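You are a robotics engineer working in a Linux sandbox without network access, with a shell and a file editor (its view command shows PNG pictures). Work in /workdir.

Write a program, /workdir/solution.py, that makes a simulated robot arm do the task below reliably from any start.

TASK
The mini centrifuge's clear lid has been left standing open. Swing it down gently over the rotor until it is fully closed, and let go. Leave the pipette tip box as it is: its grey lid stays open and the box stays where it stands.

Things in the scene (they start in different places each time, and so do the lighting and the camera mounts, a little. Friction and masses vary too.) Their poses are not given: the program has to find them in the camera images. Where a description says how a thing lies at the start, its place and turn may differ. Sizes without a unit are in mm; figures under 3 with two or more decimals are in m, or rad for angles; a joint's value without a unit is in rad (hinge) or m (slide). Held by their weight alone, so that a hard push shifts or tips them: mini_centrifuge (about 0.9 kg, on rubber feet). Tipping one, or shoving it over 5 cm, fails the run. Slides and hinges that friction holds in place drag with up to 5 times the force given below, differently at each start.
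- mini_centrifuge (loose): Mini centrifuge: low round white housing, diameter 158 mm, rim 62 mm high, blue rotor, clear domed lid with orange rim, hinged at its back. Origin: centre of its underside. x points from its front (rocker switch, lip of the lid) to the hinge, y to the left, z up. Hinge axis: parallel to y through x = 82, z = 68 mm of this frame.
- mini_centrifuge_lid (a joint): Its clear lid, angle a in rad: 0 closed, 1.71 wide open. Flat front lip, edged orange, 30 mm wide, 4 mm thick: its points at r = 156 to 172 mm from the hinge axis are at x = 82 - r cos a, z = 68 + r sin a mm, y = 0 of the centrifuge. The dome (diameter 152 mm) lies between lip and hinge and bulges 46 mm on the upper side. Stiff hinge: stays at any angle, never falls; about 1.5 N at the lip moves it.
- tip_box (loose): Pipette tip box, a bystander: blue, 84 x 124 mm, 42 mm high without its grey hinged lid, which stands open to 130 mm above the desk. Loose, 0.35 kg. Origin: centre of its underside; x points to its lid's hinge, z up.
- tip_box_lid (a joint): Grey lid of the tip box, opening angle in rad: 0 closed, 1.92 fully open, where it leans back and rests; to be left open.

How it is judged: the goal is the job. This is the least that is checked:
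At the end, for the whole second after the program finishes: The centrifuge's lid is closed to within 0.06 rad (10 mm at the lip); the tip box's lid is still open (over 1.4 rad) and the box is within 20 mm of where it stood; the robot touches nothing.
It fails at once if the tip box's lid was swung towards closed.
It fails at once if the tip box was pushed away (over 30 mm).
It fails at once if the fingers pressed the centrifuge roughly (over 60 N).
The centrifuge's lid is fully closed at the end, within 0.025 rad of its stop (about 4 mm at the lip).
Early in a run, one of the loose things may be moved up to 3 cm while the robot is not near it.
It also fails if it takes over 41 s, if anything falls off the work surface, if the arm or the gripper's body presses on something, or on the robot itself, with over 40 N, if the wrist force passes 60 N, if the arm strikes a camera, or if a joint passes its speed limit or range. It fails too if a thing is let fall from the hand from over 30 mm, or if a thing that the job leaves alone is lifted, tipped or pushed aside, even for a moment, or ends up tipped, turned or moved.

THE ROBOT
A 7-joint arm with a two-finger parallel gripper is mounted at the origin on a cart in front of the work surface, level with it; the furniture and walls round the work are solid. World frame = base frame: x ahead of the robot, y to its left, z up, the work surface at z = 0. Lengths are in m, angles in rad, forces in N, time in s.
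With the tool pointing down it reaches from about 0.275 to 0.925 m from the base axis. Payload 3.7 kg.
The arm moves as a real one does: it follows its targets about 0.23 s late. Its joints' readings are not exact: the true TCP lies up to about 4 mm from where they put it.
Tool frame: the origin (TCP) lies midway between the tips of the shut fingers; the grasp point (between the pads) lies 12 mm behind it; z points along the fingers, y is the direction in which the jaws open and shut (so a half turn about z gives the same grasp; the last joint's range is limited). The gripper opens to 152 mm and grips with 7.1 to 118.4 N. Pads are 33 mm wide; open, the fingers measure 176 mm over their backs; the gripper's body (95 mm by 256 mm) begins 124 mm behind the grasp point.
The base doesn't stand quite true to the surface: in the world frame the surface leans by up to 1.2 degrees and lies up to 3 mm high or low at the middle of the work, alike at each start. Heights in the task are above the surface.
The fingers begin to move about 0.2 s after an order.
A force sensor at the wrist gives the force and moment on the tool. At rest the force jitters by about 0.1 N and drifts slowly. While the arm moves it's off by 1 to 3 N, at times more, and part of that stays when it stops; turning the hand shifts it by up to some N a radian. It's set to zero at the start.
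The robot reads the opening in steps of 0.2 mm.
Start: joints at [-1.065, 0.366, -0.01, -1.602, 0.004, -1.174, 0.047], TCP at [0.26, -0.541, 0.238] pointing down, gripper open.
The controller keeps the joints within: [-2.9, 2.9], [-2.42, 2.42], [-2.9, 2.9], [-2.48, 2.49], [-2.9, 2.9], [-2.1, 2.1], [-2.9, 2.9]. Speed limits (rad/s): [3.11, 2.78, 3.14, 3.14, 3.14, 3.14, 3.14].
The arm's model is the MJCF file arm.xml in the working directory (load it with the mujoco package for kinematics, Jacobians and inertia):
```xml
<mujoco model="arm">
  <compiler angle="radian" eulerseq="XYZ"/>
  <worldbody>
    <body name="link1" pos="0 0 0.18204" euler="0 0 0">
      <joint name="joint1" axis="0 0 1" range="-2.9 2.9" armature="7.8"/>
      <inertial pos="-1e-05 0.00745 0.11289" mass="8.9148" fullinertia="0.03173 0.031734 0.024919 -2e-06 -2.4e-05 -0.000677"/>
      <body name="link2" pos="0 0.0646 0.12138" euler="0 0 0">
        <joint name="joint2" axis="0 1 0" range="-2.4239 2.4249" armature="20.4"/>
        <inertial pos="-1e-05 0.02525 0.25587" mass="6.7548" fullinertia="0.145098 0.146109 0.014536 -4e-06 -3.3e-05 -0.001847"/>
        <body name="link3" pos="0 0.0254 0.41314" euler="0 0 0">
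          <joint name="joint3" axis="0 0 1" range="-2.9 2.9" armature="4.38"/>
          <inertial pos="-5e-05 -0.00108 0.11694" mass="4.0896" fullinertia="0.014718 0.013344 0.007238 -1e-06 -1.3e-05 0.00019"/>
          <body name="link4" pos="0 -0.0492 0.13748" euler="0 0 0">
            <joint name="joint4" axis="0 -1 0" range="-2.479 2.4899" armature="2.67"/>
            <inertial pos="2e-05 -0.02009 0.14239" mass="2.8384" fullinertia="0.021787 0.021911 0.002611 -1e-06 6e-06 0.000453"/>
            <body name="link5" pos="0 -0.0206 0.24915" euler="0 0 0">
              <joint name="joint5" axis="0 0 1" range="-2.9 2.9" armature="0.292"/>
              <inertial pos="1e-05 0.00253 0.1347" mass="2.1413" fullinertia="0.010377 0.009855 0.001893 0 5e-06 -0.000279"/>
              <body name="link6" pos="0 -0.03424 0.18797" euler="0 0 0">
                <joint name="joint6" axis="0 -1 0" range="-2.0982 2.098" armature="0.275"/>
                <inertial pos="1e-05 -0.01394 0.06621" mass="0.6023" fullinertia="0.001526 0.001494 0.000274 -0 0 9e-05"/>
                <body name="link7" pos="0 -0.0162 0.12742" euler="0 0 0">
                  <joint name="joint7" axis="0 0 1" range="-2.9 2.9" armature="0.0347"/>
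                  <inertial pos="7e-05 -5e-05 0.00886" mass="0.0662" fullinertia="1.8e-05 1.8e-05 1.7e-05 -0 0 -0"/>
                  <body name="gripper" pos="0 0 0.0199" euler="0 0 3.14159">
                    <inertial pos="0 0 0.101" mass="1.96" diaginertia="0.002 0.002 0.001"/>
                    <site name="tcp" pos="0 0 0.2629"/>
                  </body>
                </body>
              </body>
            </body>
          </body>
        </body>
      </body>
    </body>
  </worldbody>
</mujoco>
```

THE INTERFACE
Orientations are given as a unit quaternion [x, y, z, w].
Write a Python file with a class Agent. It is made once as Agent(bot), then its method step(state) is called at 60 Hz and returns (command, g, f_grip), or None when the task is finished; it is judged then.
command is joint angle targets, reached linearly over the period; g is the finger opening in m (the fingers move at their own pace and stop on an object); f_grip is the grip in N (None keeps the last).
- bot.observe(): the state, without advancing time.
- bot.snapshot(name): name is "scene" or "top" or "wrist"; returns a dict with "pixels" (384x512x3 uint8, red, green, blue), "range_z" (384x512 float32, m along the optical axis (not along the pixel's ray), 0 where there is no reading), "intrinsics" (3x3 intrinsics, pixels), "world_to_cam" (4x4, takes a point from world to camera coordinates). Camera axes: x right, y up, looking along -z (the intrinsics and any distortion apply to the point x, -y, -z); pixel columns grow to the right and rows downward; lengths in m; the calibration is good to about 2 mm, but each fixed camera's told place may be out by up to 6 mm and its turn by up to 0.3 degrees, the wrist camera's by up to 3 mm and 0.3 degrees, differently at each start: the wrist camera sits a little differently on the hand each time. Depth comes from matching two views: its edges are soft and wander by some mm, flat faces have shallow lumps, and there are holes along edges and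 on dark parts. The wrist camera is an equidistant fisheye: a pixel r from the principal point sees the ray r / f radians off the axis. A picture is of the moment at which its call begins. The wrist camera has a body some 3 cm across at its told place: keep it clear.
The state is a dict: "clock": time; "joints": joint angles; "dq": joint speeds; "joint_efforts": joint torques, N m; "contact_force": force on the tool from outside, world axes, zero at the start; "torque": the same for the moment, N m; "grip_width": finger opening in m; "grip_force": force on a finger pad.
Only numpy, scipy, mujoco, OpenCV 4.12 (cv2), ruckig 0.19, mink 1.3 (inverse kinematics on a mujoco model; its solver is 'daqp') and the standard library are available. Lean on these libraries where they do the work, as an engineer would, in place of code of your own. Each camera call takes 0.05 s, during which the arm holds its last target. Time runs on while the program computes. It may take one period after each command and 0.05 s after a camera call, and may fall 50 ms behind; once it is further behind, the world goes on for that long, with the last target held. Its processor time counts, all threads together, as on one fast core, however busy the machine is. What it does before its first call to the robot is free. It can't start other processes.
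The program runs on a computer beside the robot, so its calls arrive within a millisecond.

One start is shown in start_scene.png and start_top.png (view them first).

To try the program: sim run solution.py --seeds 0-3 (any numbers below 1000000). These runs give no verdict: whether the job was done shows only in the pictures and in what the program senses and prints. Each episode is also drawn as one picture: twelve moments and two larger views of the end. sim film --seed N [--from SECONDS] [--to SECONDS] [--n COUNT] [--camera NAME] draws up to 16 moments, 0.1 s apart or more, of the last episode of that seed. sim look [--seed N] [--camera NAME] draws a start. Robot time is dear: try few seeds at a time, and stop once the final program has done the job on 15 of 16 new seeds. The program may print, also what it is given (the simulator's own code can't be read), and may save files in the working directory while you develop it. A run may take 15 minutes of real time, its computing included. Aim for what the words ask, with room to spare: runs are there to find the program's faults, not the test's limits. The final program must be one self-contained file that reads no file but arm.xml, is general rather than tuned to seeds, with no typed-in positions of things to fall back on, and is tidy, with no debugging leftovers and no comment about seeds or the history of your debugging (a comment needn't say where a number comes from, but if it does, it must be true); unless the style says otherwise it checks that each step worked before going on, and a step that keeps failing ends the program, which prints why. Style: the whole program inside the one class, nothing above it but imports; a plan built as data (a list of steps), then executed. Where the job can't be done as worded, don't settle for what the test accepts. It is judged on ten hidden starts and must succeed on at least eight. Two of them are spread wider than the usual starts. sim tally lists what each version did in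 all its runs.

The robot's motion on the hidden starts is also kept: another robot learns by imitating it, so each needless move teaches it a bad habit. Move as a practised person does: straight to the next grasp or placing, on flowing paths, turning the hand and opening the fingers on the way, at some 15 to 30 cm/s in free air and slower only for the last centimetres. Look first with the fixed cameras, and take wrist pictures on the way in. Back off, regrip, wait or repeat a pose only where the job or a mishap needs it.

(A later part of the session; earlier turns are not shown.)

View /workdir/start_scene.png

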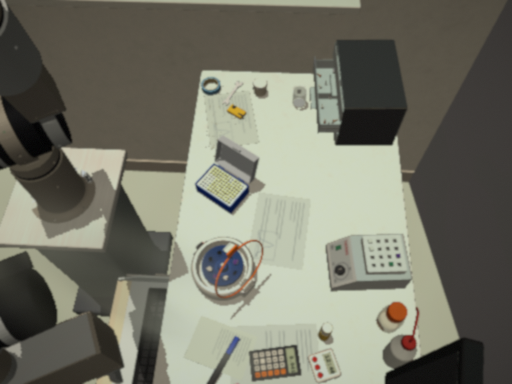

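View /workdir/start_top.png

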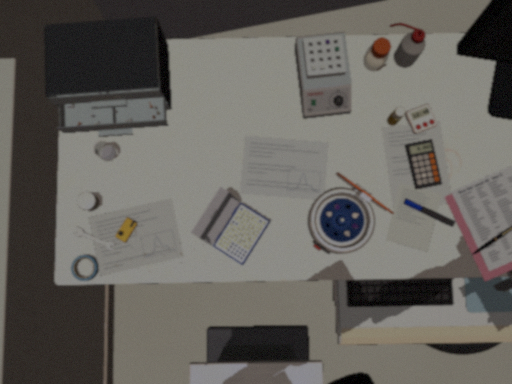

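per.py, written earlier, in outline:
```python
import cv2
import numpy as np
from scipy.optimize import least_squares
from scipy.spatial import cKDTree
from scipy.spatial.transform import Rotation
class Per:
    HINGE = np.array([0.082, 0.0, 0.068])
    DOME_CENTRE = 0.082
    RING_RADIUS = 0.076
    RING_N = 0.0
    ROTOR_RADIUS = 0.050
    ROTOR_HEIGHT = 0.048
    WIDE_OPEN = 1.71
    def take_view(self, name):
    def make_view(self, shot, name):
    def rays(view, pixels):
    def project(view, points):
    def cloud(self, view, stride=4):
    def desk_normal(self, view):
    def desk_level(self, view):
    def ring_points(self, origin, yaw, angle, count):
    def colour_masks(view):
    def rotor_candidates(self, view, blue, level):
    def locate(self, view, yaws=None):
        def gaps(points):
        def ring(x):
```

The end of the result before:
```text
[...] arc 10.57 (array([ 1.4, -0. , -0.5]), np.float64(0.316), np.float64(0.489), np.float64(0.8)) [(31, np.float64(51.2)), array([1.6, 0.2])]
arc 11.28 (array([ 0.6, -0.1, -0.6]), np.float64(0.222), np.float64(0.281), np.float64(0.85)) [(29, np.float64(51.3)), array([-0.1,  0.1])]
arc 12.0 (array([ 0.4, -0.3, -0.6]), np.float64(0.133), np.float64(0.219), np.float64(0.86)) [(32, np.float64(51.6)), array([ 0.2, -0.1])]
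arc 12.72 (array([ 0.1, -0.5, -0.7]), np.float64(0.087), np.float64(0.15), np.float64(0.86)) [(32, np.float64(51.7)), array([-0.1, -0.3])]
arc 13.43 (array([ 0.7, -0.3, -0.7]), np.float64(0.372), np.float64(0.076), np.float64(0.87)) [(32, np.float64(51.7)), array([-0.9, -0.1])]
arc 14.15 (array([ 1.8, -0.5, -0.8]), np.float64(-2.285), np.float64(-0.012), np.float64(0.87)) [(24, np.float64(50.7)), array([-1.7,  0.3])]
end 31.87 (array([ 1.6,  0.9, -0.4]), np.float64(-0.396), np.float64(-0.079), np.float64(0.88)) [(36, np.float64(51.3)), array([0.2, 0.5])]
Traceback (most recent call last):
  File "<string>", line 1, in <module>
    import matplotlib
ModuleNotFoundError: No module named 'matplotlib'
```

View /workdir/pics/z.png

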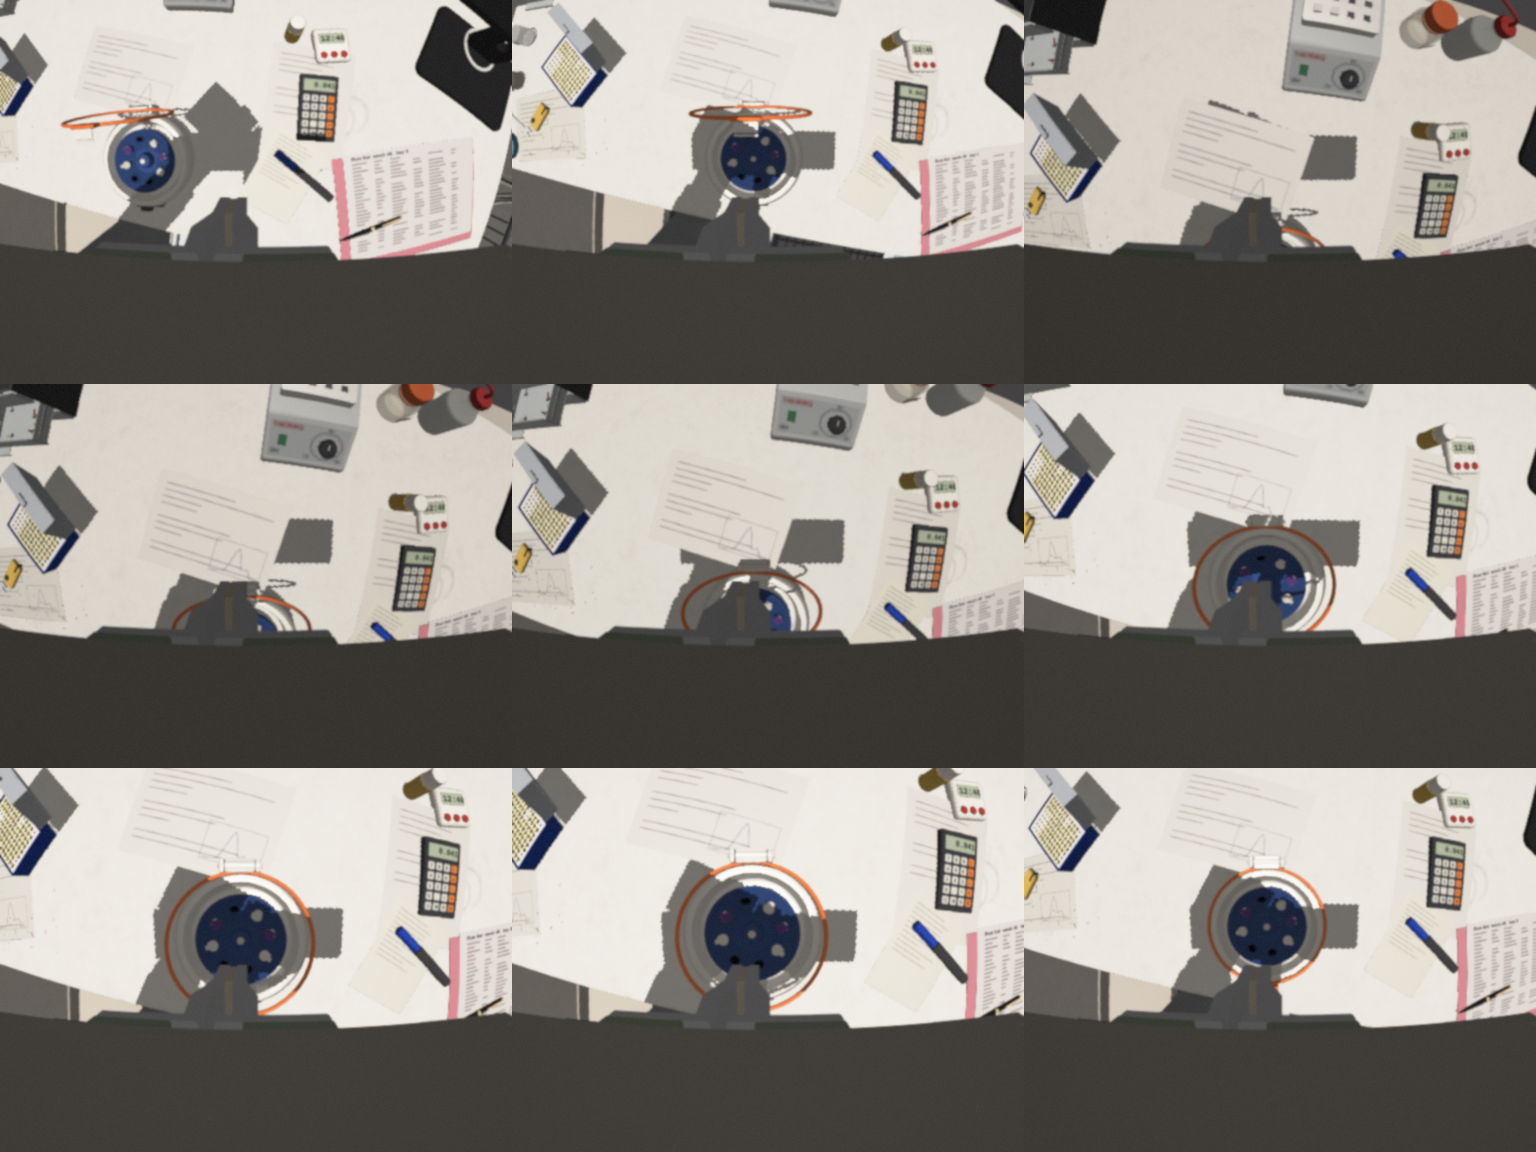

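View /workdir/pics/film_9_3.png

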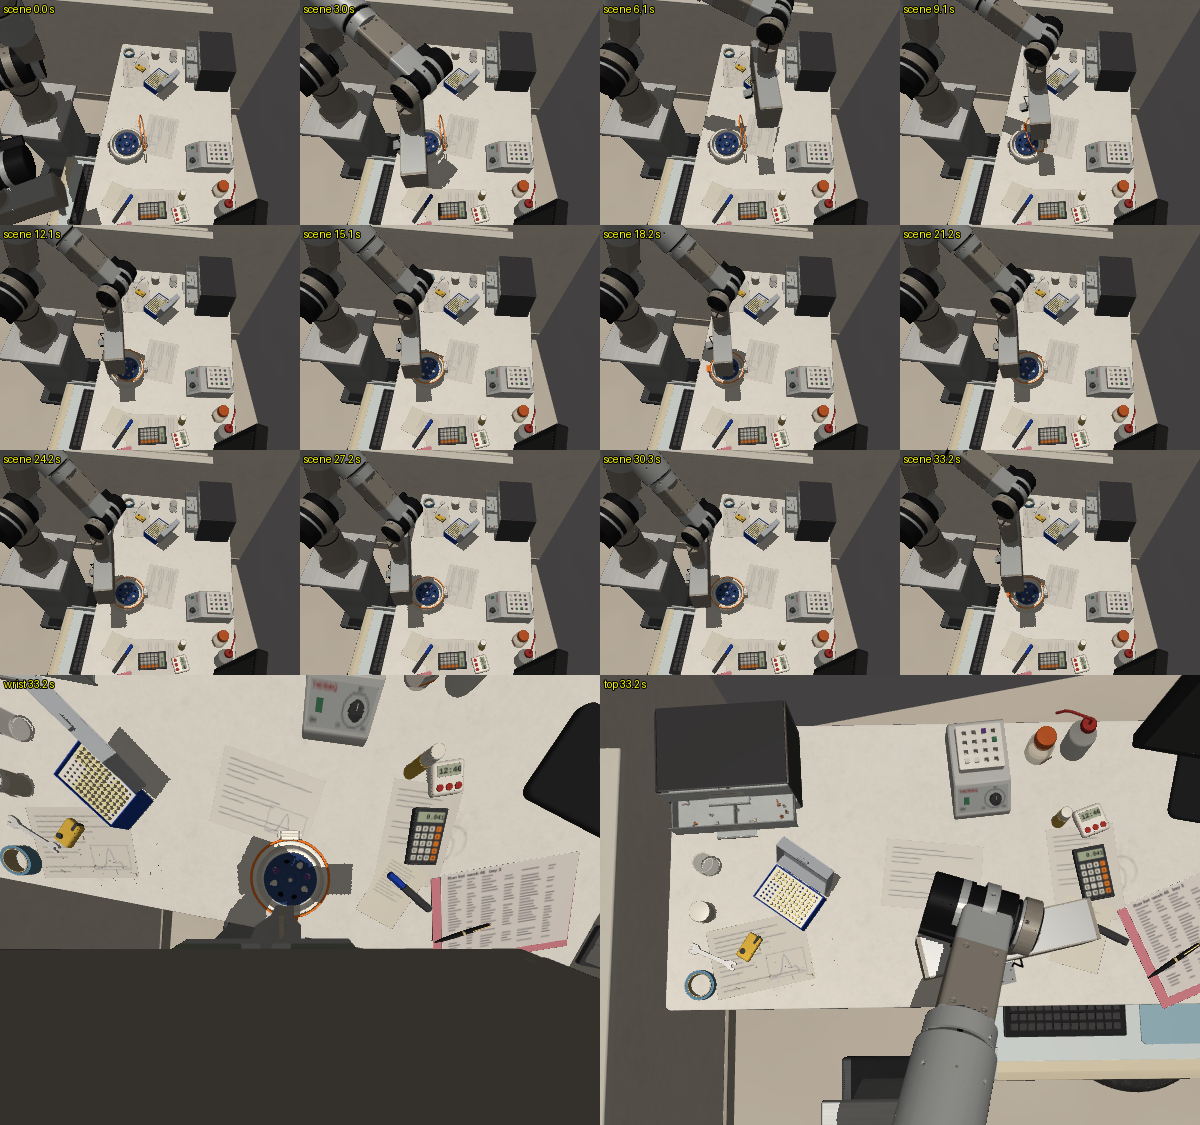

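```bash
cd /workdir; cat > cal.py <<'E'
import pickle,cv2,numpy as np
from per import *
np.set_printoptions(precision=3,suppress=True,linewidth=170)
log,views,e,desk=pickle.load(open('data/e_164.pkl','rb'))
p=Per();p.desk=desk
R=desk@Rotation.from_euler('z',e['yaw']).as_matrix()
for k in (1,-2,-1):
    P=(p.cloud(views[k][2],1)-e['origin'])@R*1e3;r=np.hypot(P[:,0],P[:,1])
    print([(a,round(float(np.median(P[(abs(r-a)<2)&(abs(P[:,1])>.6*r)&(P[:,2]<90),2])),1)) for a in range(20,100,5)])
V=[views[i][2] for i in (0,1,-1)]
for i in range(8):
    D=pickle.load(open(f'data/s{i}.pkl','rb'));V+=[p.make_view(D[n],n) for n in('top','scene')]
obs=[];x0=[.076,0,.082,.048]
for v in V:
    f=p.locate(v);b,o=p.colour_masks(v);px=np.argwhere(o)[:,::-1]
    d,i=cKDTree(p.project(v,p.ring_points(f['origin'],f['yaw'],f['angle'],360))).query(px);px=px[(d<4)&(i>18)&(i<342)][::2]
    ed=np.vstack([c[:,0] for c in cv2.findContours(b.astype(np.uint8),0,1)[0]]);ry=p.rays(v,ed)@desk;ey=(v['origin']-f['origin'])@desk
    q=ey+ry*(.048-ey[2])/ry[:,2:];ry=ry[abs(np.hypot(q[:,0],q[:,1])-.0505)<.004]
    obs.append((v,f,px,ry,ey));x0+=[0,0,f['yaw'],f['angle'],.05]
def res(x):
    p.RING_RADIUS,p.RING_N,p.DOME_CENTRE=x[:3];out=[]
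    for k,(v,f,px,ry,ey) in enumerate(obs):
        y=x[4+5*k:9+5*k].copy()
        if k==2:y[2:4]=.2,0
        c=p.project(v,p.ring_points(f['origin']+desk[:,:2]@y[:2],y[2],y[3],200));n=cKDTree(c).query(px)[1]
        al=(np.roll(c,-1,0)-np.roll(c,1,0))[n];aw=px-c[n];out.append((al[:,0]*aw[:,1]-al[:,1]*aw[:,0])/np.linalg.norm(al,axis=1))
        q=ey+ry*(x[3]-ey[2])/ry[:,2:];out.append((np.linalg.norm(q[:,:2]-y[:2],axis=1)-y[4])*600)
    return np.concatenate(out)
s=least_squares(res,x0,loss='soft_l1',x_scale='jac',max_nfev=15);print(s.x[:4]*1e3);print(s.x[4:].reshape(-1,5)*[1e3,1e3,1,1,1e3])
P=np.vstack([p.cloud(v,1) for v in V[3:]]+[p.cloud(v[2],1) for v in views[:3]])
print('    ',' '.join('%3d'%(y*100) for y in np.arange(.5,-.8,-.05)))
for x in np.arange(1.0,.68,-.03):
    row=[]
    for y in np.arange(.5,-.8,-.05):
        z=np.sort(P[(abs(P[:,0]-x)<.015)&(abs(P[:,1]-y)<.025),2]);row.append('%3d'%(z[-5]*100) if len(z)>5 else '  .')
    print('%.2f'%x,' '.join(row))
E
python cal.py
```

```text
[(20, 39.8), (25, 41.9), (30, 48.4), (35, 52.7), (40, 55.9), (45, 58.5), (50, 58.5), (55, 39.8), (60, 38.2), (65, 57.5), (70, 60.9), (75, 55.5), (80, 38.4), (85, 8.8), (90, -0.2), (95, -0.5)]
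[(20, 40.0), (25, 42.7), (30, 49.0), (35, 53.6), (40, 56.0), (45, 58.8), (50, 60.3), (55, 42.2), (60, 40.3), (65, 58.2), (70, 61.6), (75, 66.1), (80, 58.8), (85, 38.5), (90, 14.7), (95, -0.5)]
[(20, 39.2), (25, 42.4), (30, 48.6), (35, 52.8), (40, 55.5), (45, 57.9), (50, 59.3), (55, 41.0), (60, 38.5), (65, 57.8), (70, 61.7), (75, 64.2), (80, 51.3), (85, 24.8), (90, 2.3), (95, -0.6)]
[74.351 -0.053 80.89  56.286]
[[    0.994    -2.656     0.197     1.435    51.109]
 [    0.5      -0.159     0.199     1.438    49.551]
 [    0.915    -0.725  2294.331 -2726.159    50.139]
 [   -0.374    -0.473    -0.464     1.01     49.508]
 [    0.45     -3.534    -0.48      1.022    49.606]
 [   -0.957     1.051     0.651     1.085    49.694]
 [    0.527    -2.585     0.656     1.09     50.144]
 [   -0.198    -1.152    -0.11      1.205    50.407]
 [    0.678    -5.204    -0.104     1.207    50.613]
 [   -0.504     0.93      0.211     1.429    48.718]
 [    0.854    -3.232     0.223     1.428    51.167]
 [   -0.998    -0.791    -0.196     1.425    49.132]
 [    0.026    -4.75     -0.193     1.425    49.111]
 [   -0.332     1.087    -0.54      1.092    48.973]
 [    0.616    -1.321    -0.531     1.081    49.576]
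 [   -0.311    -0.882    -0.31      1.008    48.542]
 [    0.708    -4.432    -0.31      1.005    49.362]
 [   -0.181     0.75     -0.813     1.035    49.271]
 [    0.863    -1.387    -0.808     1.025    49.37 ]]
      50  45  40  35  30  25  20  15  10   5   0  -4  -9 -14 -19 -24 -29 -34 -39 -44 -49 -54 -59 -64 -69 -74
1.00  17   4   5   5   5   7  -8  -9  -6  -9  -6  -8  -9  -7  -5  -6  -7   0  19  -4  -5  -7   3   .   .   .
0.97  19  11  12  14  13  14  13   1   1   0   1   1   1   1   2   1   0   2  20  28   0   9   0   0   0   .
0.94  16  18  18  18  18  18  18   1   2   1   1   2   7   9   9   8   9   9  32  36   5  17   0   0   1   0
0.91  25  19  19  19  19  19  19   2   2   1   1   2  10  12  12  10  11  17  23  43  40   2   0   1   1   1
0.88  26  19  19  19  19  19  19   1   2   1   1   1   9  12  12  11  12  13  17  52  53   5   5   3   6   3
0.85  22  19  19  19  19  19  18   1   2   1   1   1   9  12  12  11  11  11  12  54  54  54  11   6  11  10
0.82  28  19  19  19  19  19  18   1   1   1   1   1   8  12  12  11   1   1   1  45  54  54  25  17  14   9
0.79  28  18  19  19  19  18  18   1   1   1   1   1   8   9  10   9   1   1   1   1   0  22  25  22   1   1
0.76  28  18  18  18  18  18  18   1   1   1   1   1   5   8   8   7   1   7   4   2   0   1   2   2   1   1
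0.73  28  10  10  13  13  10  10   1   1   1   1   1   2   5   5   5   2   9   6   2   0   0   1   1   1   1
0.70  28  27  10  10  10  10  12   5   3   3   1   3   4   7   6   6   3   5   2   2   1   0   0   0   0   1
```

```bash
cd /workdir; cat > solution.py <<'E'
import cv2
import mink
import mujoco
import numpy as np
from scipy.integrate import solve_ivp
from scipy.interpolate import CubicHermiteSpline, CubicSpline
from scipy.optimize import least_squares
from scipy.spatial import cKDTree
from scipy.spatial.transform import Rotation


class Agent:
    """Closes the mini centrifuge's lid by pushing on its dome with shut fingertips.

    The clear dome doesn't show in pictures, so the pose comes from the blue rotor and the
    lid's orange rim. A level push on the lip could tip the light housing; a push on the
    dome's shoulder also bears down, and force feedback keeps it aimed inside the footprint.
    The fingertips roll on the dome until the lid is felt to meet its stop.

    Units are m, rad, N and s. "Local" means the centrifuge's frame.
    """

    PERIOD = 1 / 60
    ARM_LAG = 0.23
    ATTEMPTS = 3
    LAST_RETRY = 28.0

    # The centrifuge
    HINGE = np.array([0.082, 0.0, 0.068])
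    WIDE_OPEN = 1.71
    LIP_REACH = 0.172
    DOME_RADIUS = 0.076
    DOME_HEIGHT = 0.046
    RIM_RADIUS = 0.0745
    ROTOR_RADIUS = 0.0497
    ROTOR_HEIGHT = 0.057

    # Seeing
    MIN_SUPPORT = 0.55          # share of the rim that must show orange
    LOOKS_CLOSED = 0.05         # lid angle that a picture can't tell from closed

    # Moving
    TRAVEL_SPEED = 0.28
    ACCELERATION = 0.5
    TOUCH_SPEED = 0.05
    SWING_SPEED = 0.10
    SEAT_SPEED = 0.007
    RUN_UP = 0.12               # lid angle by which the swing starts short of the dome
    TIP_HALF_WIDTH = 0.013
    LAST_CONTACT_X = -0.036     # where the fingertips end up on the closed dome
    GRIP = 30.0

    # Pushing
    AIM = np.array([-0.04, 0.0, 0.0])   # point of the footprint that the push is aimed at
    AIM_MOMENT = 0.15           # forward moment about AIM left to the housing's weight
    YIELD = 0.0006              # sideways speed per newton of misdirected push
    MAX_YIELD = 0.010
    MAX_DRAG = 1.3              # hinge moment of the stiffest lid
    TOUCH_MOMENT = 0.1
    SEAT_MOMENT = 0.45          # rise over the hinge's drag that marks the stop
    BUMP_FORCE = 12.0
    JAM_FORCE = 32.0

    def __init__(self, bot):
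        cv2.setNumThreads(1)
        self.bot = bot
        model = mujoco.MjModel.from_xml_path("arm.xml")
        self.commanded = mink.Configuration(model)
        self.measured = mink.Configuration(model)
        self.tcp_task = mink.FrameTask("tcp", "site", position_cost=1.0, orientation_cost=0.5)
        self.elbow_task = mink.PostureTask(model, cost=[0, 0, 0.01, 0, 0, 0, 0])
        self.elbow_task.set_target(np.zeros(model.nq))

        # Local TCP position against lid angle, traced back from the closed lid.
        x = self.LAST_CONTACT_X - self.TIP_HALF_WIDTH
        self.arc = solve_ivp(lambda _, tip: -self.closing_rate(tip), (0, 2.0),
                             [x, 0, self.closed_height(x)], max_step=0.02, dense_output=True).sol

        self.state = None
        self.target = None              # commanded TCP position
        self.heading = None             # commanded bearing of the tool's x axis
        self.velocity = np.zeros(3)
        self.force_bias = np.zeros(3)
        self.desk = np.eye(3)           # axes of the work surface
        self.centrifuge = None          # origin, yaw, lid angle and the fit's support
        self.program = self.execute()

    def step(self, state):
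        self.state = state
        return next(self.program, None)

    # ---------------------------------------------------------------- plan

    def execute(self):
        """Runs the plan. A step yields commands, and returns a reason if it failed."""
        plan = [
            ("find the centrifuge", self.survey),
            ("reach behind the lid", self.reach),
            ("swing the lid shut", self.swing),
            ("let go", self.let_go),
            ("check the lid", self.check_closed),
        ]
        retry = [("back off and look again", self.back_off)] + plan[1:]

        self.commanded.update(self.state["joints"])
        start = self.tcp_pose()
        self.target, self.heading = start[:3, 3], np.arctan2(start[1, 0], start[0, 0])

        for steps in [plan] + [retry] * (self.ATTEMPTS - 1):
            for name, action in steps:
                fault = yield from action()
                if fault:
                    print(f"Could not {name}: {fault}.")
                    break
            else:
                print("The lid is closed.")
                return
            if self.centrifuge is None or self.state["clock"] > self.LAST_RETRY:
                break
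        print(f"Giving up: {fault}.")
        if self.centrifuge is not None:
            yield from self.rise_clear()

    def survey(self):
        for _ in range(self.ATTEMPTS):
            views = [self.take_view(name) for name in ("top", "scene")]
            normal = sum(self.desk_normal(view) for view in views)
            self.desk = Rotation.align_vectors([normal], [[0, 0, 1]])[0].as_matrix()
            fits = [fit for fit in map(self.locate, views) if fit]
            if fits:
                self.centrifuge = max(fits, key=lambda fit: fit["support"])
                return None
            yield from self.hold(0.3)
        return "neither fixed camera shows the rotor with the lid's rim"

    def reach(self):
        """Flies over the lid and hooks in behind it, re-aiming from a wrist picture on the way."""
        lookout, crest, entry, entry_velocity = self.approach_points()
        path, arrivals = self.plan_path([lookout, crest, entry], entry_velocity)
        fault = yield from self.follow(path, arrivals[0], self.pushing_heading(), guarded=True)
        if fault:
            return fault
        if not self.look_with_wrist():
            return "the wrist camera doesn't show the centrifuge"
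        _, crest, entry, entry_velocity = self.approach_points()
        path, arrivals = self.plan_path([crest, entry], entry_velocity)
        fault = yield from self.follow(path, arrivals[-1], self.pushing_heading(), guarded=True)
        if not fault and self.state["grip_width"] > 0.02:
            return "the fingers did not shut"
        return fault

    def swing(self):
        """Carries the dome round the hinge, slowing near the stop, until the lid resists."""
        axes = self.local_axes()
        tip, given = self.to_local(self.target), np.zeros(2)
        speed, push, drags = self.TOUCH_SPEED, np.zeros(3), []
        while tip[2] > self.closed_height(tip[0]) - 0.025:
            actual = self.to_local(self.tcp_pose()[:3, 3])
            contact = self.contact_point(actual)
            height = actual[2] - self.closed_height(actual[0])
            push += 0.4 * ((self.force_bias - self.state["contact_force"]) @ axes - push)
            moment = np.cross(push, contact - self.HINGE)[1]

            if height < 0.008:
                drag = np.median(drags[-30:]) if len(drags) >= 20 else self.MAX_DRAG
                if moment > drag + self.SEAT_MOMENT:
                    return None
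            elif moment > self.TOUCH_MOMENT:
                drags.append(moment)
            if np.linalg.norm(push) > self.JAM_FORCE:
                return f"it jammed {1000 * height:.0f} mm above its stop"
            if height < -0.012:
                break

            radial = self.unit(contact - self.HINGE)
            if moment > self.TOUCH_MOMENT:
                tipping = np.cross(push, contact - self.AIM)[1] - self.AIM_MOMENT
                excess = np.array([tipping / np.cross(radial, contact - self.AIM)[1], push[1]])
                give = np.clip(-self.YIELD * excess * self.PERIOD,
                               -self.MAX_YIELD - given, self.MAX_YIELD - given)
                given += give
                tip += give[0] * radial + [0, give[1], 0]

            room = height - speed * self.ARM_LAG
            wanted = np.clip(3.0 * room, self.SEAT_SPEED, self.SWING_SPEED)
            speed += np.clip(wanted - speed, -0.3 * self.PERIOD, 0.06 * self.PERIOD)
            stride = speed * self.PERIOD
            midway = tip + stride / 2 * self.unit(self.closing_rate(tip))
            tip += stride * self.unit(self.closing_rate(midway))
            yield self.command(self.to_world(tip))
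        return "its stop was not felt"

    def let_go(self):
        """Lifts off the dome and drifts forwards, which leaves the rim in the wrist camera's view."""
        self.velocity = np.zeros(3)
        offsets = np.array([[-0.004, 0, 0.03], [-0.025, 0, 0.08]]) @ self.local_axes().T
        yield from self.move_through(self.target + offsets)

    def check_closed(self):
        for _ in range(self.ATTEMPTS):
            if self.look_with_wrist():
                angle = self.centrifuge["angle"]
                return f"it is still {angle:.2f} rad open" if angle > self.LOOKS_CLOSED else None
            yield from self.hold(0.2)
        return "the wrist camera doesn't show the centrifuge"

    def back_off(self):
        yield from self.rise_clear()
        yield from self.hold(self.ARM_LAG)
        if self.look_with_wrist():
            return None
        return (yield from self.survey())

    def rise_clear(self):
        """Goes up past the lid at any angle, then to a viewpoint in front of the centrifuge."""
        coast = self.velocity * np.linalg.norm(self.velocity) / (2 * self.ACCELERATION)
        above = self.to_local(self.target + coast)
        above[2] = max(above[2] + 0.02, self.HINGE[2] + self.LIP_REACH + 0.03)
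        if np.linalg.norm(self.state["contact_force"] - self.force_bias) > self.BUMP_FORCE / 2:
            above[:2] = self.to_local(self.tcp_pose()[:3, 3])[:2]
            self.velocity = np.zeros(3)
        viewpoint = [-0.16, 0, above[2] + 0.02]
        yield from self.move_through([self.to_world(above), self.to_world(viewpoint)])

    # ---------------------------------------------------------------- geometry

    @staticmethod
    def unit(vector):
        return vector / np.linalg.norm(vector)

    def local_axes(self):
        return self.desk @ Rotation.from_euler("z", self.centrifuge["yaw"]).as_matrix()

    def to_world(self, point):
        return self.centrifuge["origin"] + self.local_axes() @ point

    def to_local(self, point):
        return (point - self.centrifuge["origin"]) @ self.local_axes()

    def closed_height(self, x):
        """Local height of the TCP at x when the fingertips rest on the closed dome."""
        share = np.clip((-x - self.TIP_HALF_WIDTH) / self.DOME_RADIUS, 0, 1)
        return self.HINGE[2] + self.DOME_HEIGHT * np.sqrt(1 - share ** 2)

    def contact_point(self, tip):
        """As the lid comes down, the contact rolls from the fingertips' front edge to their back."""
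        elevation = np.degrees(np.arctan2(tip[2] - self.HINGE[2], self.HINGE[0] - tip[0]))
        return tip + [self.TIP_HALF_WIDTH * np.interp(elevation, [34, 51], [1, -1]), 0, 0]

    def closing_rate(self, tip):
        """Local TCP travel per radian of closing that keeps the contact from slipping."""
        return np.cross(self.contact_point(tip) - self.HINGE, [0, 1, 0])

    def pushing_heading(self):
        """Jaws along the hinge with the wrist camera on the hinge's side, within the wrist's range."""
        x, y, _ = self.centrifuge["origin"]
        bearing = np.arctan2(y, x)
        turn = (self.centrifuge["yaw"] - bearing + np.pi) % (2 * np.pi) - np.pi
        return bearing + np.clip(turn, -2.5, 2.5)

    def approach_points(self):
        """Where to take the picture, where to clear the lip, and where and how fast to join the arc."""
        angle = np.clip(self.centrifuge["angle"], 0, self.WIDE_OPEN)
        entry = self.arc(angle + self.RUN_UP)
        lip_height = self.HINGE[2] + self.LIP_REACH * np.sin(angle)
        inbound = self.unit((entry - self.to_local(self.target)) * [1, 1, 0])
        crest = entry - 0.02 * inbound * [0, 1, 0] + [0.01 * abs(inbound[1]), 0, 0]
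        crest[2] = max(lip_height + 0.015, entry[2] + 0.035)
        lookout = crest - 0.10 * inbound + [0, 0, 0.025]
        lookout[0] = min(lookout[0], 0.06)      # further back, the gripper's body hides the rotor
        velocity = self.local_axes() @ self.unit(self.closing_rate(entry)) * self.TOUCH_SPEED
        return self.to_world(lookout), self.to_world(crest), self.to_world(entry), velocity

    # ---------------------------------------------------------------- motion

    def tcp_pose(self):
        self.measured.update(self.state["joints"])
        return self.measured.get_transform_frame_to_world("tcp", "site").as_matrix()

    def command(self, position):
        """The command that puts the TCP at the position, pointing down, with the fingers shut."""
        self.velocity = (position - self.target) / self.PERIOD
        self.target = position
        turn = mink.SO3.from_rpy_radians(np.pi, 0, self.heading)
        self.tcp_task.set_target(mink.SE3.from_rotation_and_translation(turn, position))
        for _ in range(2):
            rates = mink.solve_ik(self.commanded, [self.tcp_task, self.elbow_task], self.PERIOD,
                                  "daqp", damping=1e-4)
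            self.commanded.integrate_inplace(rates, self.PERIOD)
        return self.commanded.q.copy(), 0.0, self.GRIP

    def plan_path(self, waypoints, end_velocity=None):
        """A smooth path on from the present motion: position against time, and arrival times."""
        points = np.vstack([self.target, waypoints])
        knots = np.r_[0, np.cumsum(np.linalg.norm(np.diff(points, axis=0), axis=1))]
        ends = [self.velocity, np.zeros(3) if end_velocity is None else end_velocity]
        curve = CubicSpline(knots, points, bc_type=[
            (1, self.unit(v)) if np.linalg.norm(v) > 0.02 else "natural" for v in ends])

        along = np.linspace(0, knots[-1], 200)
        samples, tangents = curve(along), curve(along, 1)
        stretch = np.linalg.norm(tangents, axis=1)
        bend = np.linalg.norm(np.cross(tangents, curve(along, 2)), axis=1) / stretch ** 3
        lengths = np.linalg.norm(np.diff(samples, axis=0), axis=1)

        # Squared speed: capped by the bends and the ends, and reachable from every cap.
        caps = np.minimum(self.TRAVEL_SPEED ** 2, self.ACCELERATION / (bend + 1e-9))
        caps[[0, -1]] = [v @ v for v in ends]
        gain = 2 * self.ACCELERATION * np.r_[0, np.cumsum(lengths)]
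        speeds = np.sqrt((caps + np.abs(gain[:, None] - gain)).min(axis=1))

        times = np.r_[0, np.cumsum(2 * lengths / (speeds[:-1] + speeds[1:]))]
        path = CubicHermiteSpline(times, samples, tangents * (speeds / stretch)[:, None])
        return path, np.interp(knots[1:], along, times)

    def follow(self, path, duration, heading, guarded=False):
        """Follows a path while turning the hand. Guarded, it tares the force and stops on a bump."""
        first_heading = self.heading
        count = int(np.ceil(duration / self.PERIOD))
        for share in np.arange(1, count + 1) / count:
            if guarded:
                force = self.state["contact_force"] - self.force_bias
                if np.linalg.norm(force) > self.BUMP_FORCE:
                    return "the hand bumped into something"
                self.force_bias += 0.04 * force
            self.heading = first_heading + (heading - first_heading) * share ** 2 * (3 - 2 * share)
            yield self.command(path(share * duration))
        return None

    def move_through(self, waypoints):
        path, arrivals = self.plan_path(waypoints)
        yield from self.follow(path, arrivals[-1], self.pushing_heading())

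    def hold(self, duration):
        for _ in range(round(duration / self.PERIOD)):
            yield self.command(self.target)

    # ---------------------------------------------------------------- cameras

    def take_view(self, name):
        shot = self.bot.snapshot(name)
        pose, lens = np.linalg.inv(shot["world_to_cam"]), np.asarray(shot["intrinsics"])
        return {"rgb": shot["pixels"], "depth": shot["range_z"], "fisheye": name == "wrist",
                "focal": np.diag(lens)[:2], "centre": lens[:2, 2],
                "eye": pose[:3, 3], "axes": pose[:3, :3] * [1, -1, -1]}

    @staticmethod
    def rays(view, pixels):
        """World rays through the pixels, scaled to unit depth along the optical axis."""
        xy = (pixels - view["centre"]) / view["focal"]
        if view["fisheye"]:
            off_axis = np.linalg.norm(xy, axis=1, keepdims=True) + 1e-9
            xy = xy * np.tan(off_axis) / off_axis
        return np.c_[xy, np.ones(len(xy))] @ view["axes"].T

    @staticmethod
    def project(view, points):
        seen = (points - view["eye"]) @ view["axes"]
        xy, z = seen[..., :2], seen[..., 2:]
        if view["fisheye"]:
            radius = np.linalg.norm(xy, axis=-1, keepdims=True) + 1e-9
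            return xy * np.arctan2(radius, z) / radius * view["focal"] + view["centre"]
        return xy / z * view["focal"] + view["centre"]

    def cloud(self, view, stride=4):
        rows, cols = (stride * index for index in np.nonzero(view["depth"][::stride, ::stride]))
        return view["eye"] + self.rays(view, np.c_[cols, rows]) * view["depth"][rows, cols, None]

    # ---------------------------------------------------------------- perception

    def look_with_wrist(self):
        """Updates the centrifuge's pose from a wrist picture; false if it isn't seen."""
        fit = self.locate(self.take_view("wrist"), self.centrifuge)
        if fit:
            self.centrifuge = fit
        return fit is not None

    def desk_normal(self, view):
        points = self.cloud(view)
        points = points[np.hypot(points[:, 0], points[:, 1]) > 0.3]     # beyond the robot's cart
        basis, plane = np.c_[points[:, :2], np.ones(len(points))], np.zeros(3)
        for band in (0.03, 0.012, 0.006, 0.004):
            near = np.abs(basis @ plane - points[:, 2]) < band
            plane = np.linalg.lstsq(basis[near], points[near, 2], rcond=None)[0]
        return self.unit(np.r_[-plane[:2], 1])

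    def desk_level(self, view, prior):
        """Height of the work surface along its normal, round the centrifuge if that is known."""
        points = self.cloud(view)
        heights = points @ self.desk[:, 2]
        low = np.abs(heights) < 0.035
        if prior:
            close = low & (np.linalg.norm(points - prior["origin"], axis=1) < 0.18)
            low = close if close.sum() > 100 else low
        return np.median(heights[low]) if low.any() else 0.0

    @staticmethod
    def colour_masks(view):
        """Blue areas and thin orange lines, after balancing the colours on the bright surfaces."""
        rgb = cv2.GaussianBlur(view["rgb"].astype(np.float32), (0, 0), 0.7)
        sample = rgb[::8, ::8].reshape(-1, 3)
        light = sample.sum(axis=1)
        white = np.median(sample[light >= np.percentile(light, 75)], axis=0)
        red, green, blue = cv2.split(rgb / np.maximum(white, 1))
        warmth = np.maximum((red - green) / (red + green + 0.1), 0)
        thin = cv2.morphologyEx(warmth, cv2.MORPH_TOPHAT, np.ones((11, 11), np.uint8))
        orange = (thin > 0.06) & (green > 0.75 * blue) & (red > blue)
        return (blue - red) / (blue + red + 0.1) > 0.15, orange

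    def rotor_origins(self, view, blue, level):
        """Desk points under rotor-sized circles found in the outlines of the blue areas."""
        outlines, _ = cv2.findContours(blue.astype(np.uint8), cv2.RETR_EXTERNAL, cv2.CHAIN_APPROX_NONE)
        outlines = [outline[:, 0] for outline in outlines if cv2.contourArea(outline) > 40]
        if not outlines:
            return []
        rays, eye = self.rays(view, np.vstack(outlines)) @ self.desk, view["eye"] @ self.desk
        edge = (eye + rays * (level + self.ROTOR_HEIGHT - eye[2]) / rays[:, 2:])[:, :2]

        cell = 0.004
        bins = np.arange(0, 1, cell), np.arange(-1, 1, cell)
        marks = (np.histogram2d(*edge.T, bins=bins)[0] > 0).astype(np.float32)
        off_circle = np.hypot(*np.mgrid[-15:16, -15:16]) - self.ROTOR_RADIUS / cell
        votes = cv2.filter2D(marks, -1, np.exp(-off_circle ** 2))

        origins = []
        for _ in range(3):
            col, row = cv2.minMaxLoc(votes)[3]
            cv2.circle(votes, (col, row), 15, 0, -1)
            centre = np.array([bins[0][row], bins[1][col]]) + cell / 2
            for band in (0.006, 0.004, 0.003, 0.003):
                spokes = edge - centre
                lengths = np.linalg.norm(spokes, axis=1)
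                on = np.abs(lengths - self.ROTOR_RADIUS) < band
                centre += np.linalg.lstsq(spokes[on] / lengths[on, None],
                                          lengths[on] - self.ROTOR_RADIUS, rcond=0.1)[0]
            degrees_seen = 10 * len(np.unique(np.degrees(np.arctan2(*spokes[on].T)) // 10))
            if degrees_seen >= 160:
                origins.append(self.desk @ np.r_[centre, level])
        return origins

    def rim_points(self, origin, yaw, angle, count):
        """World points round the lid's rim; yaw and angle may be arrays of the same shape."""
        turn = np.linspace(0, 2 * np.pi, count, endpoint=False)
        r, y = self.HINGE[0] + self.RIM_RADIUS * np.cos(turn), self.RIM_RADIUS * np.sin(turn)
        yaw, angle = np.asarray(yaw)[..., None], np.asarray(angle)[..., None]
        x, z = self.HINGE[0] - r * np.cos(angle), self.HINGE[2] + r * np.sin(angle)
        turned = x * np.cos(yaw) - y * np.sin(yaw), x * np.sin(yaw) + y * np.cos(yaw), z
        return origin + np.stack(turned, axis=-1) @ self.desk.T

    def locate(self, view, prior=None):
        """The centrifuge's origin, yaw and lid angle in one view, or None."""
        blue, orange = self.colour_masks(view)
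        to_orange = cv2.distanceTransform((~orange).astype(np.uint8), cv2.DIST_L2, 3)
        to_orange[[0, -1]] = to_orange[:, [0, -1]] = np.inf
        last_pixel = np.array(orange.shape[::-1]) - 1

        def gaps(origin, yaw, angle, count):
            pixels = self.project(view, self.rim_points(origin, yaw, angle, count))
            pixels = np.clip(np.rint(pixels), 0, last_pixel).astype(int)
            return to_orange[pixels[..., 1], pixels[..., 0]]

        turns = prior["yaw"] + np.linspace(-0.6, 0.6, 25) if prior else np.arange(-np.pi, np.pi, 0.07)
        yaws, angles = (grid.ravel() for grid in np.meshgrid(turns, np.linspace(0, self.WIDE_OPEN, 40)))
        guesses = []
        for origin in self.rotor_origins(view, blue, self.desk_level(view, prior)):
            costs = np.minimum(gaps(origin, yaws, angles, 24), 6).mean(axis=1)
            best = costs.argmin()
            guesses.append((costs[best], origin, yaws[best], angles[best]))
        if not guesses:
            return None
        _, *guess = min(guesses, key=lambda entry: entry[0])
        origin, yaw, angle = self.fit_rim(view, orange, *guess, prior)
        support = np.mean(gaps(origin, yaw, angle, 120) < 2)
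        if support < self.MIN_SUPPORT:
            return None
        return {"origin": origin, "yaw": yaw, "angle": angle, "support": support}

    def fit_rim(self, view, orange, origin, yaw, angle, prior):
        """Refines a pose on the orange pixels. A closed lid shows no yaw, so that leans on the prior."""
        def pose(x):
            return origin + self.desk[:, :2] @ x[:2], x[2], x[3]

        def outline(x):
            return self.project(view, self.rim_points(*pose(x), 120))

        def misfit(x):
            curve = outline(x)
            nearest = cKDTree(curve).query(pixels)[1]
            along = (np.roll(curve, -1, axis=0) - np.roll(curve, 1, axis=0))[nearest]
            along /= np.linalg.norm(along, axis=1, keepdims=True) + 1e-9
            away = pixels - curve[nearest]
            off_rim = along[:, 0] * away[:, 1] - along[:, 1] * away[:, 0]
            off_rotor = np.tile(x[:2] / 0.002, 25)
            return np.r_[off_rim, off_rotor, (x[2] - expected_yaw) / 0.03]

        expected_yaw = prior["yaw"] if prior else yaw
        start = np.array([0, 0, yaw, angle])
        pixels = np.argwhere(orange)[:, ::-1]
        pixels = pixels[cKDTree(outline(start)).query(pixels)[0] < 7]
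        pixels = pixels[::len(pixels) // 300 + 1]
        return pose(least_squares(misfit, start, loss="soft_l1", f_scale=1.5,
                                  x_scale=[0.1, 0.1, 1, 1], max_nfev=10).x)
E
cat > dev_tail.py <<'E'

import pickle,time
Base=Agent
class Agent(Base):
    def __init__(s,bot):
        super().__init__(bot); s.log=[]; s.views=[]; s.tag='reach'; s.fits=[]; s.e=None
    def locate(s,v,prior=None):
        t=time.process_time(); f=super().locate(v,prior); t=time.process_time()-t
        s.views.append((s.tag,s.state['clock'],v)); s.fits.append(f)
        print('t=%.2f'%s.state['clock'], f and '%s yaw %.3f a %.3f sup %.2f'%((f['origin']*1e3).round(1),f['yaw'],f['angle'],f['support']),'cpu %.3f grip %.3f'%(t,s.state['grip_width']))
        return f
    def swing(s):
        s.tag='arc'; s.e=s.centrifuge; r=yield from super().swing(); s.tag='up'
        p=s.to_local(s.tcp_pose()[:3,3]); print('seat',(p*1e3).round(1),'h %.1f'%(1e3*(p[2]-s.closed_height(p[0]))),((s.state['contact_force']-s.force_bias)@s.local_axes()).round(1),'bias',s.force_bias.round(1))
        return r
    def step(s,st):
        r=super().step(st)
        s.log.append((st['clock'],s.tag,s.target,s.tcp_pose()[:3,3],st['contact_force']-s.force_bias,st['torque']))
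        if r is None:
            n='data/r_%d_%d.pkl'%tuple(abs(next(f for f in s.fits if f)['origin'][:2])*1e3); print(n)
            pickle.dump((s.log,s.views,s.e,s.desk),open(n,'wb'))
        return r
E
cat > an2.py <<'E'
import pickle,sys,numpy as np
from solution import *
np.set_printoptions(precision=1,suppress=True,linewidth=170,formatter={'float':lambda x:'%6.1f'%x})
log,views,e,desk=pickle.load(open(sys.argv[1],'rb'))
A=Agent(None);A.desk=desk;A.centrifuge=e;R=A.local_axes();L=A.to_local
T=np.array([l[0] for l in log]);C=np.array([L(l[2]) for l in log])
for i,(t,tag,c,p,f,m) in enumerate(log):
    if i%int(sys.argv[2])==0 and i>1:
        push=-f@R;ct=A.contact_point(L(p));lag=np.array([np.interp(t-.245,T,C[:,k]) for k in range(3)])
        print('%.2f %5s'%(t,tag),L(p)*1e3,'err',(L(p)-lag)*1e3,'v %3.0f'%(1e3*np.linalg.norm(p-log[i-2][3])/(t-log[i-2][0])),push,'tau %.2f cop %.0f'%(np.cross(push,ct-A.HINGE)[1],-1e3*np.cross(push,ct)[1]/(8.8-push[2])))
E
cat > clr.py <<'E'
from solution import *
A=Agent(None)
u,v=np.meshgrid(np.linspace(0,2*np.pi,60),np.linspace(0,np.pi/2,15));u=u.ravel();v=v.ravel()
dome=np.c_[.082+.076*np.cos(u)*np.cos(v),.076*np.sin(u)*np.cos(v),.046*np.sin(v)]
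lip=np.array([[.172,y,n] for y in(-.015,0,.015) for n in (.002,-.018)])
def W(P,a): return np.c_[.082-P[:,0]*np.cos(a)+P[:,2]*np.sin(a),P[:,1],.068+P[:,0]*np.sin(a)+P[:,2]*np.cos(a)]
def dist(P,t):
    d=P-t;w=.012+np.clip(d[:,2],0,.05)*.6
    return np.linalg.norm(np.maximum(np.c_[abs(d[:,0])-np.interp(d[:,2],[0,.015],[.013,.0165]),abs(d[:,1])-w,-d[:,2]],0),axis=1).min()*1e3
for o,yaw in(((.61,-.19),.7),((.5,.1),0),((.54,.17),-.9),((.45,-.33),-.5),((.45,-.33),1.3)):
  for a in(.9,1.3,1.71):
    A.centrifuge=dict(origin=np.r_[o,0],yaw=yaw,angle=a);A.target=np.array([.26,-.541,.238]);A.velocity=np.zeros(3)
    l,c,e,ve=A.approach_points();p,ar=A.plan_path([l,c,e],ve);P=[p(t) for t in np.arange(0,ar[0],.02)]
    A.target=p(ar[0]);A.velocity=p(ar[0],1);l,c,e,ve=A.approach_points();p2,ar2=A.plan_path([c,e],ve);P+=[p2(t) for t in np.arange(0,ar2[-1],.02)]
    Q=np.array([A.to_local(x) for x in P])
    print(o,yaw,a,'T %.2f+%.2f v %.2f %.2f vmin %.3f lip %.0f dome %.0f overshoot %.0f'%(ar[0],ar2[-1],np.linalg.norm(A.velocity),np.linalg.norm(p2(0,1)),np.linalg.norm(p2(p2.x,1),axis=1).min(),min(dist(W(lip,a),q) for q in Q),min(dist(W(dome,a),q) for q in Q),1e3*(Q[-40:,0].max()-Q[-1,0])))
E
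python clr.py
```

```text
(0.61, -0.19) 0.7 0.9 T 1.86+0.90 v 0.28 0.28 vmin 0.050 lip 57 dome 12 overshoot 6
(0.61, -0.19) 0.7 1.3 T 2.07+0.97 v 0.28 0.28 vmin 0.050 lip 43 dome 12 overshoot 7
(0.61, -0.19) 0.7 1.71 T 2.27+1.11 v 0.28 0.28 vmin 0.049 lip 35 dome 12 overshoot 10
(0.5, 0.1) 0 0.9 T 2.39+0.85 v 0.28 0.28 vmin 0.050 lip 56 dome 12 overshoot 11
(0.5, 0.1) 0 1.3 T 2.48+0.94 v 0.28 0.28 vmin 0.050 lip 49 dome 12 overshoot 11
(0.5, 0.1) 0 1.71 T 2.54+1.25 v 0.28 0.28 vmin 0.050 lip 35 dome 12 overshoot 13
(0.54, 0.17) -0.9 0.9 T 2.61+0.80 v 0.28 0.28 vmin 0.050 lip 57 dome 12 overshoot 13
(0.54, 0.17) -0.9 1.3 T 2.75+0.95 v 0.28 0.28 vmin 0.050 lip 48 dome 12 overshoot 11
(0.54, 0.17) -0.9 1.71 T 2.85+1.28 v 0.28 0.28 vmin 0.050 lip 35 dome 12 overshoot 13
(0.45, -0.33) -0.5 0.9 T 0.95+0.84 v 0.28 0.28 vmin 0.050 lip 56 dome 12 overshoot 11
(0.45, -0.33) -0.5 1.3 T 1.05+0.93 v 0.28 0.28 vmin 0.050 lip 48 dome 12 overshoot 11
(0.45, -0.33) -0.5 1.71 T 1.09+1.23 v 0.28 0.28 vmin 0.050 lip 35 dome 12 overshoot 13
(0.45, -0.33) 1.3 0.9 T 1.09+0.89 v 0.28 0.28 vmin 0.050 lip 57 dome 12 overshoot 8
(0.45, -0.33) 1.3 1.3 T 1.29+0.97 v 0.28 0.28 vmin 0.050 lip 43 dome 12 overshoot 9
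(0.45, -0.33) 1.3 1.71 T 1.46+1.14 v 0.28 0.28 vmin 0.050 lip 35 dome 12 overshoot 11
```

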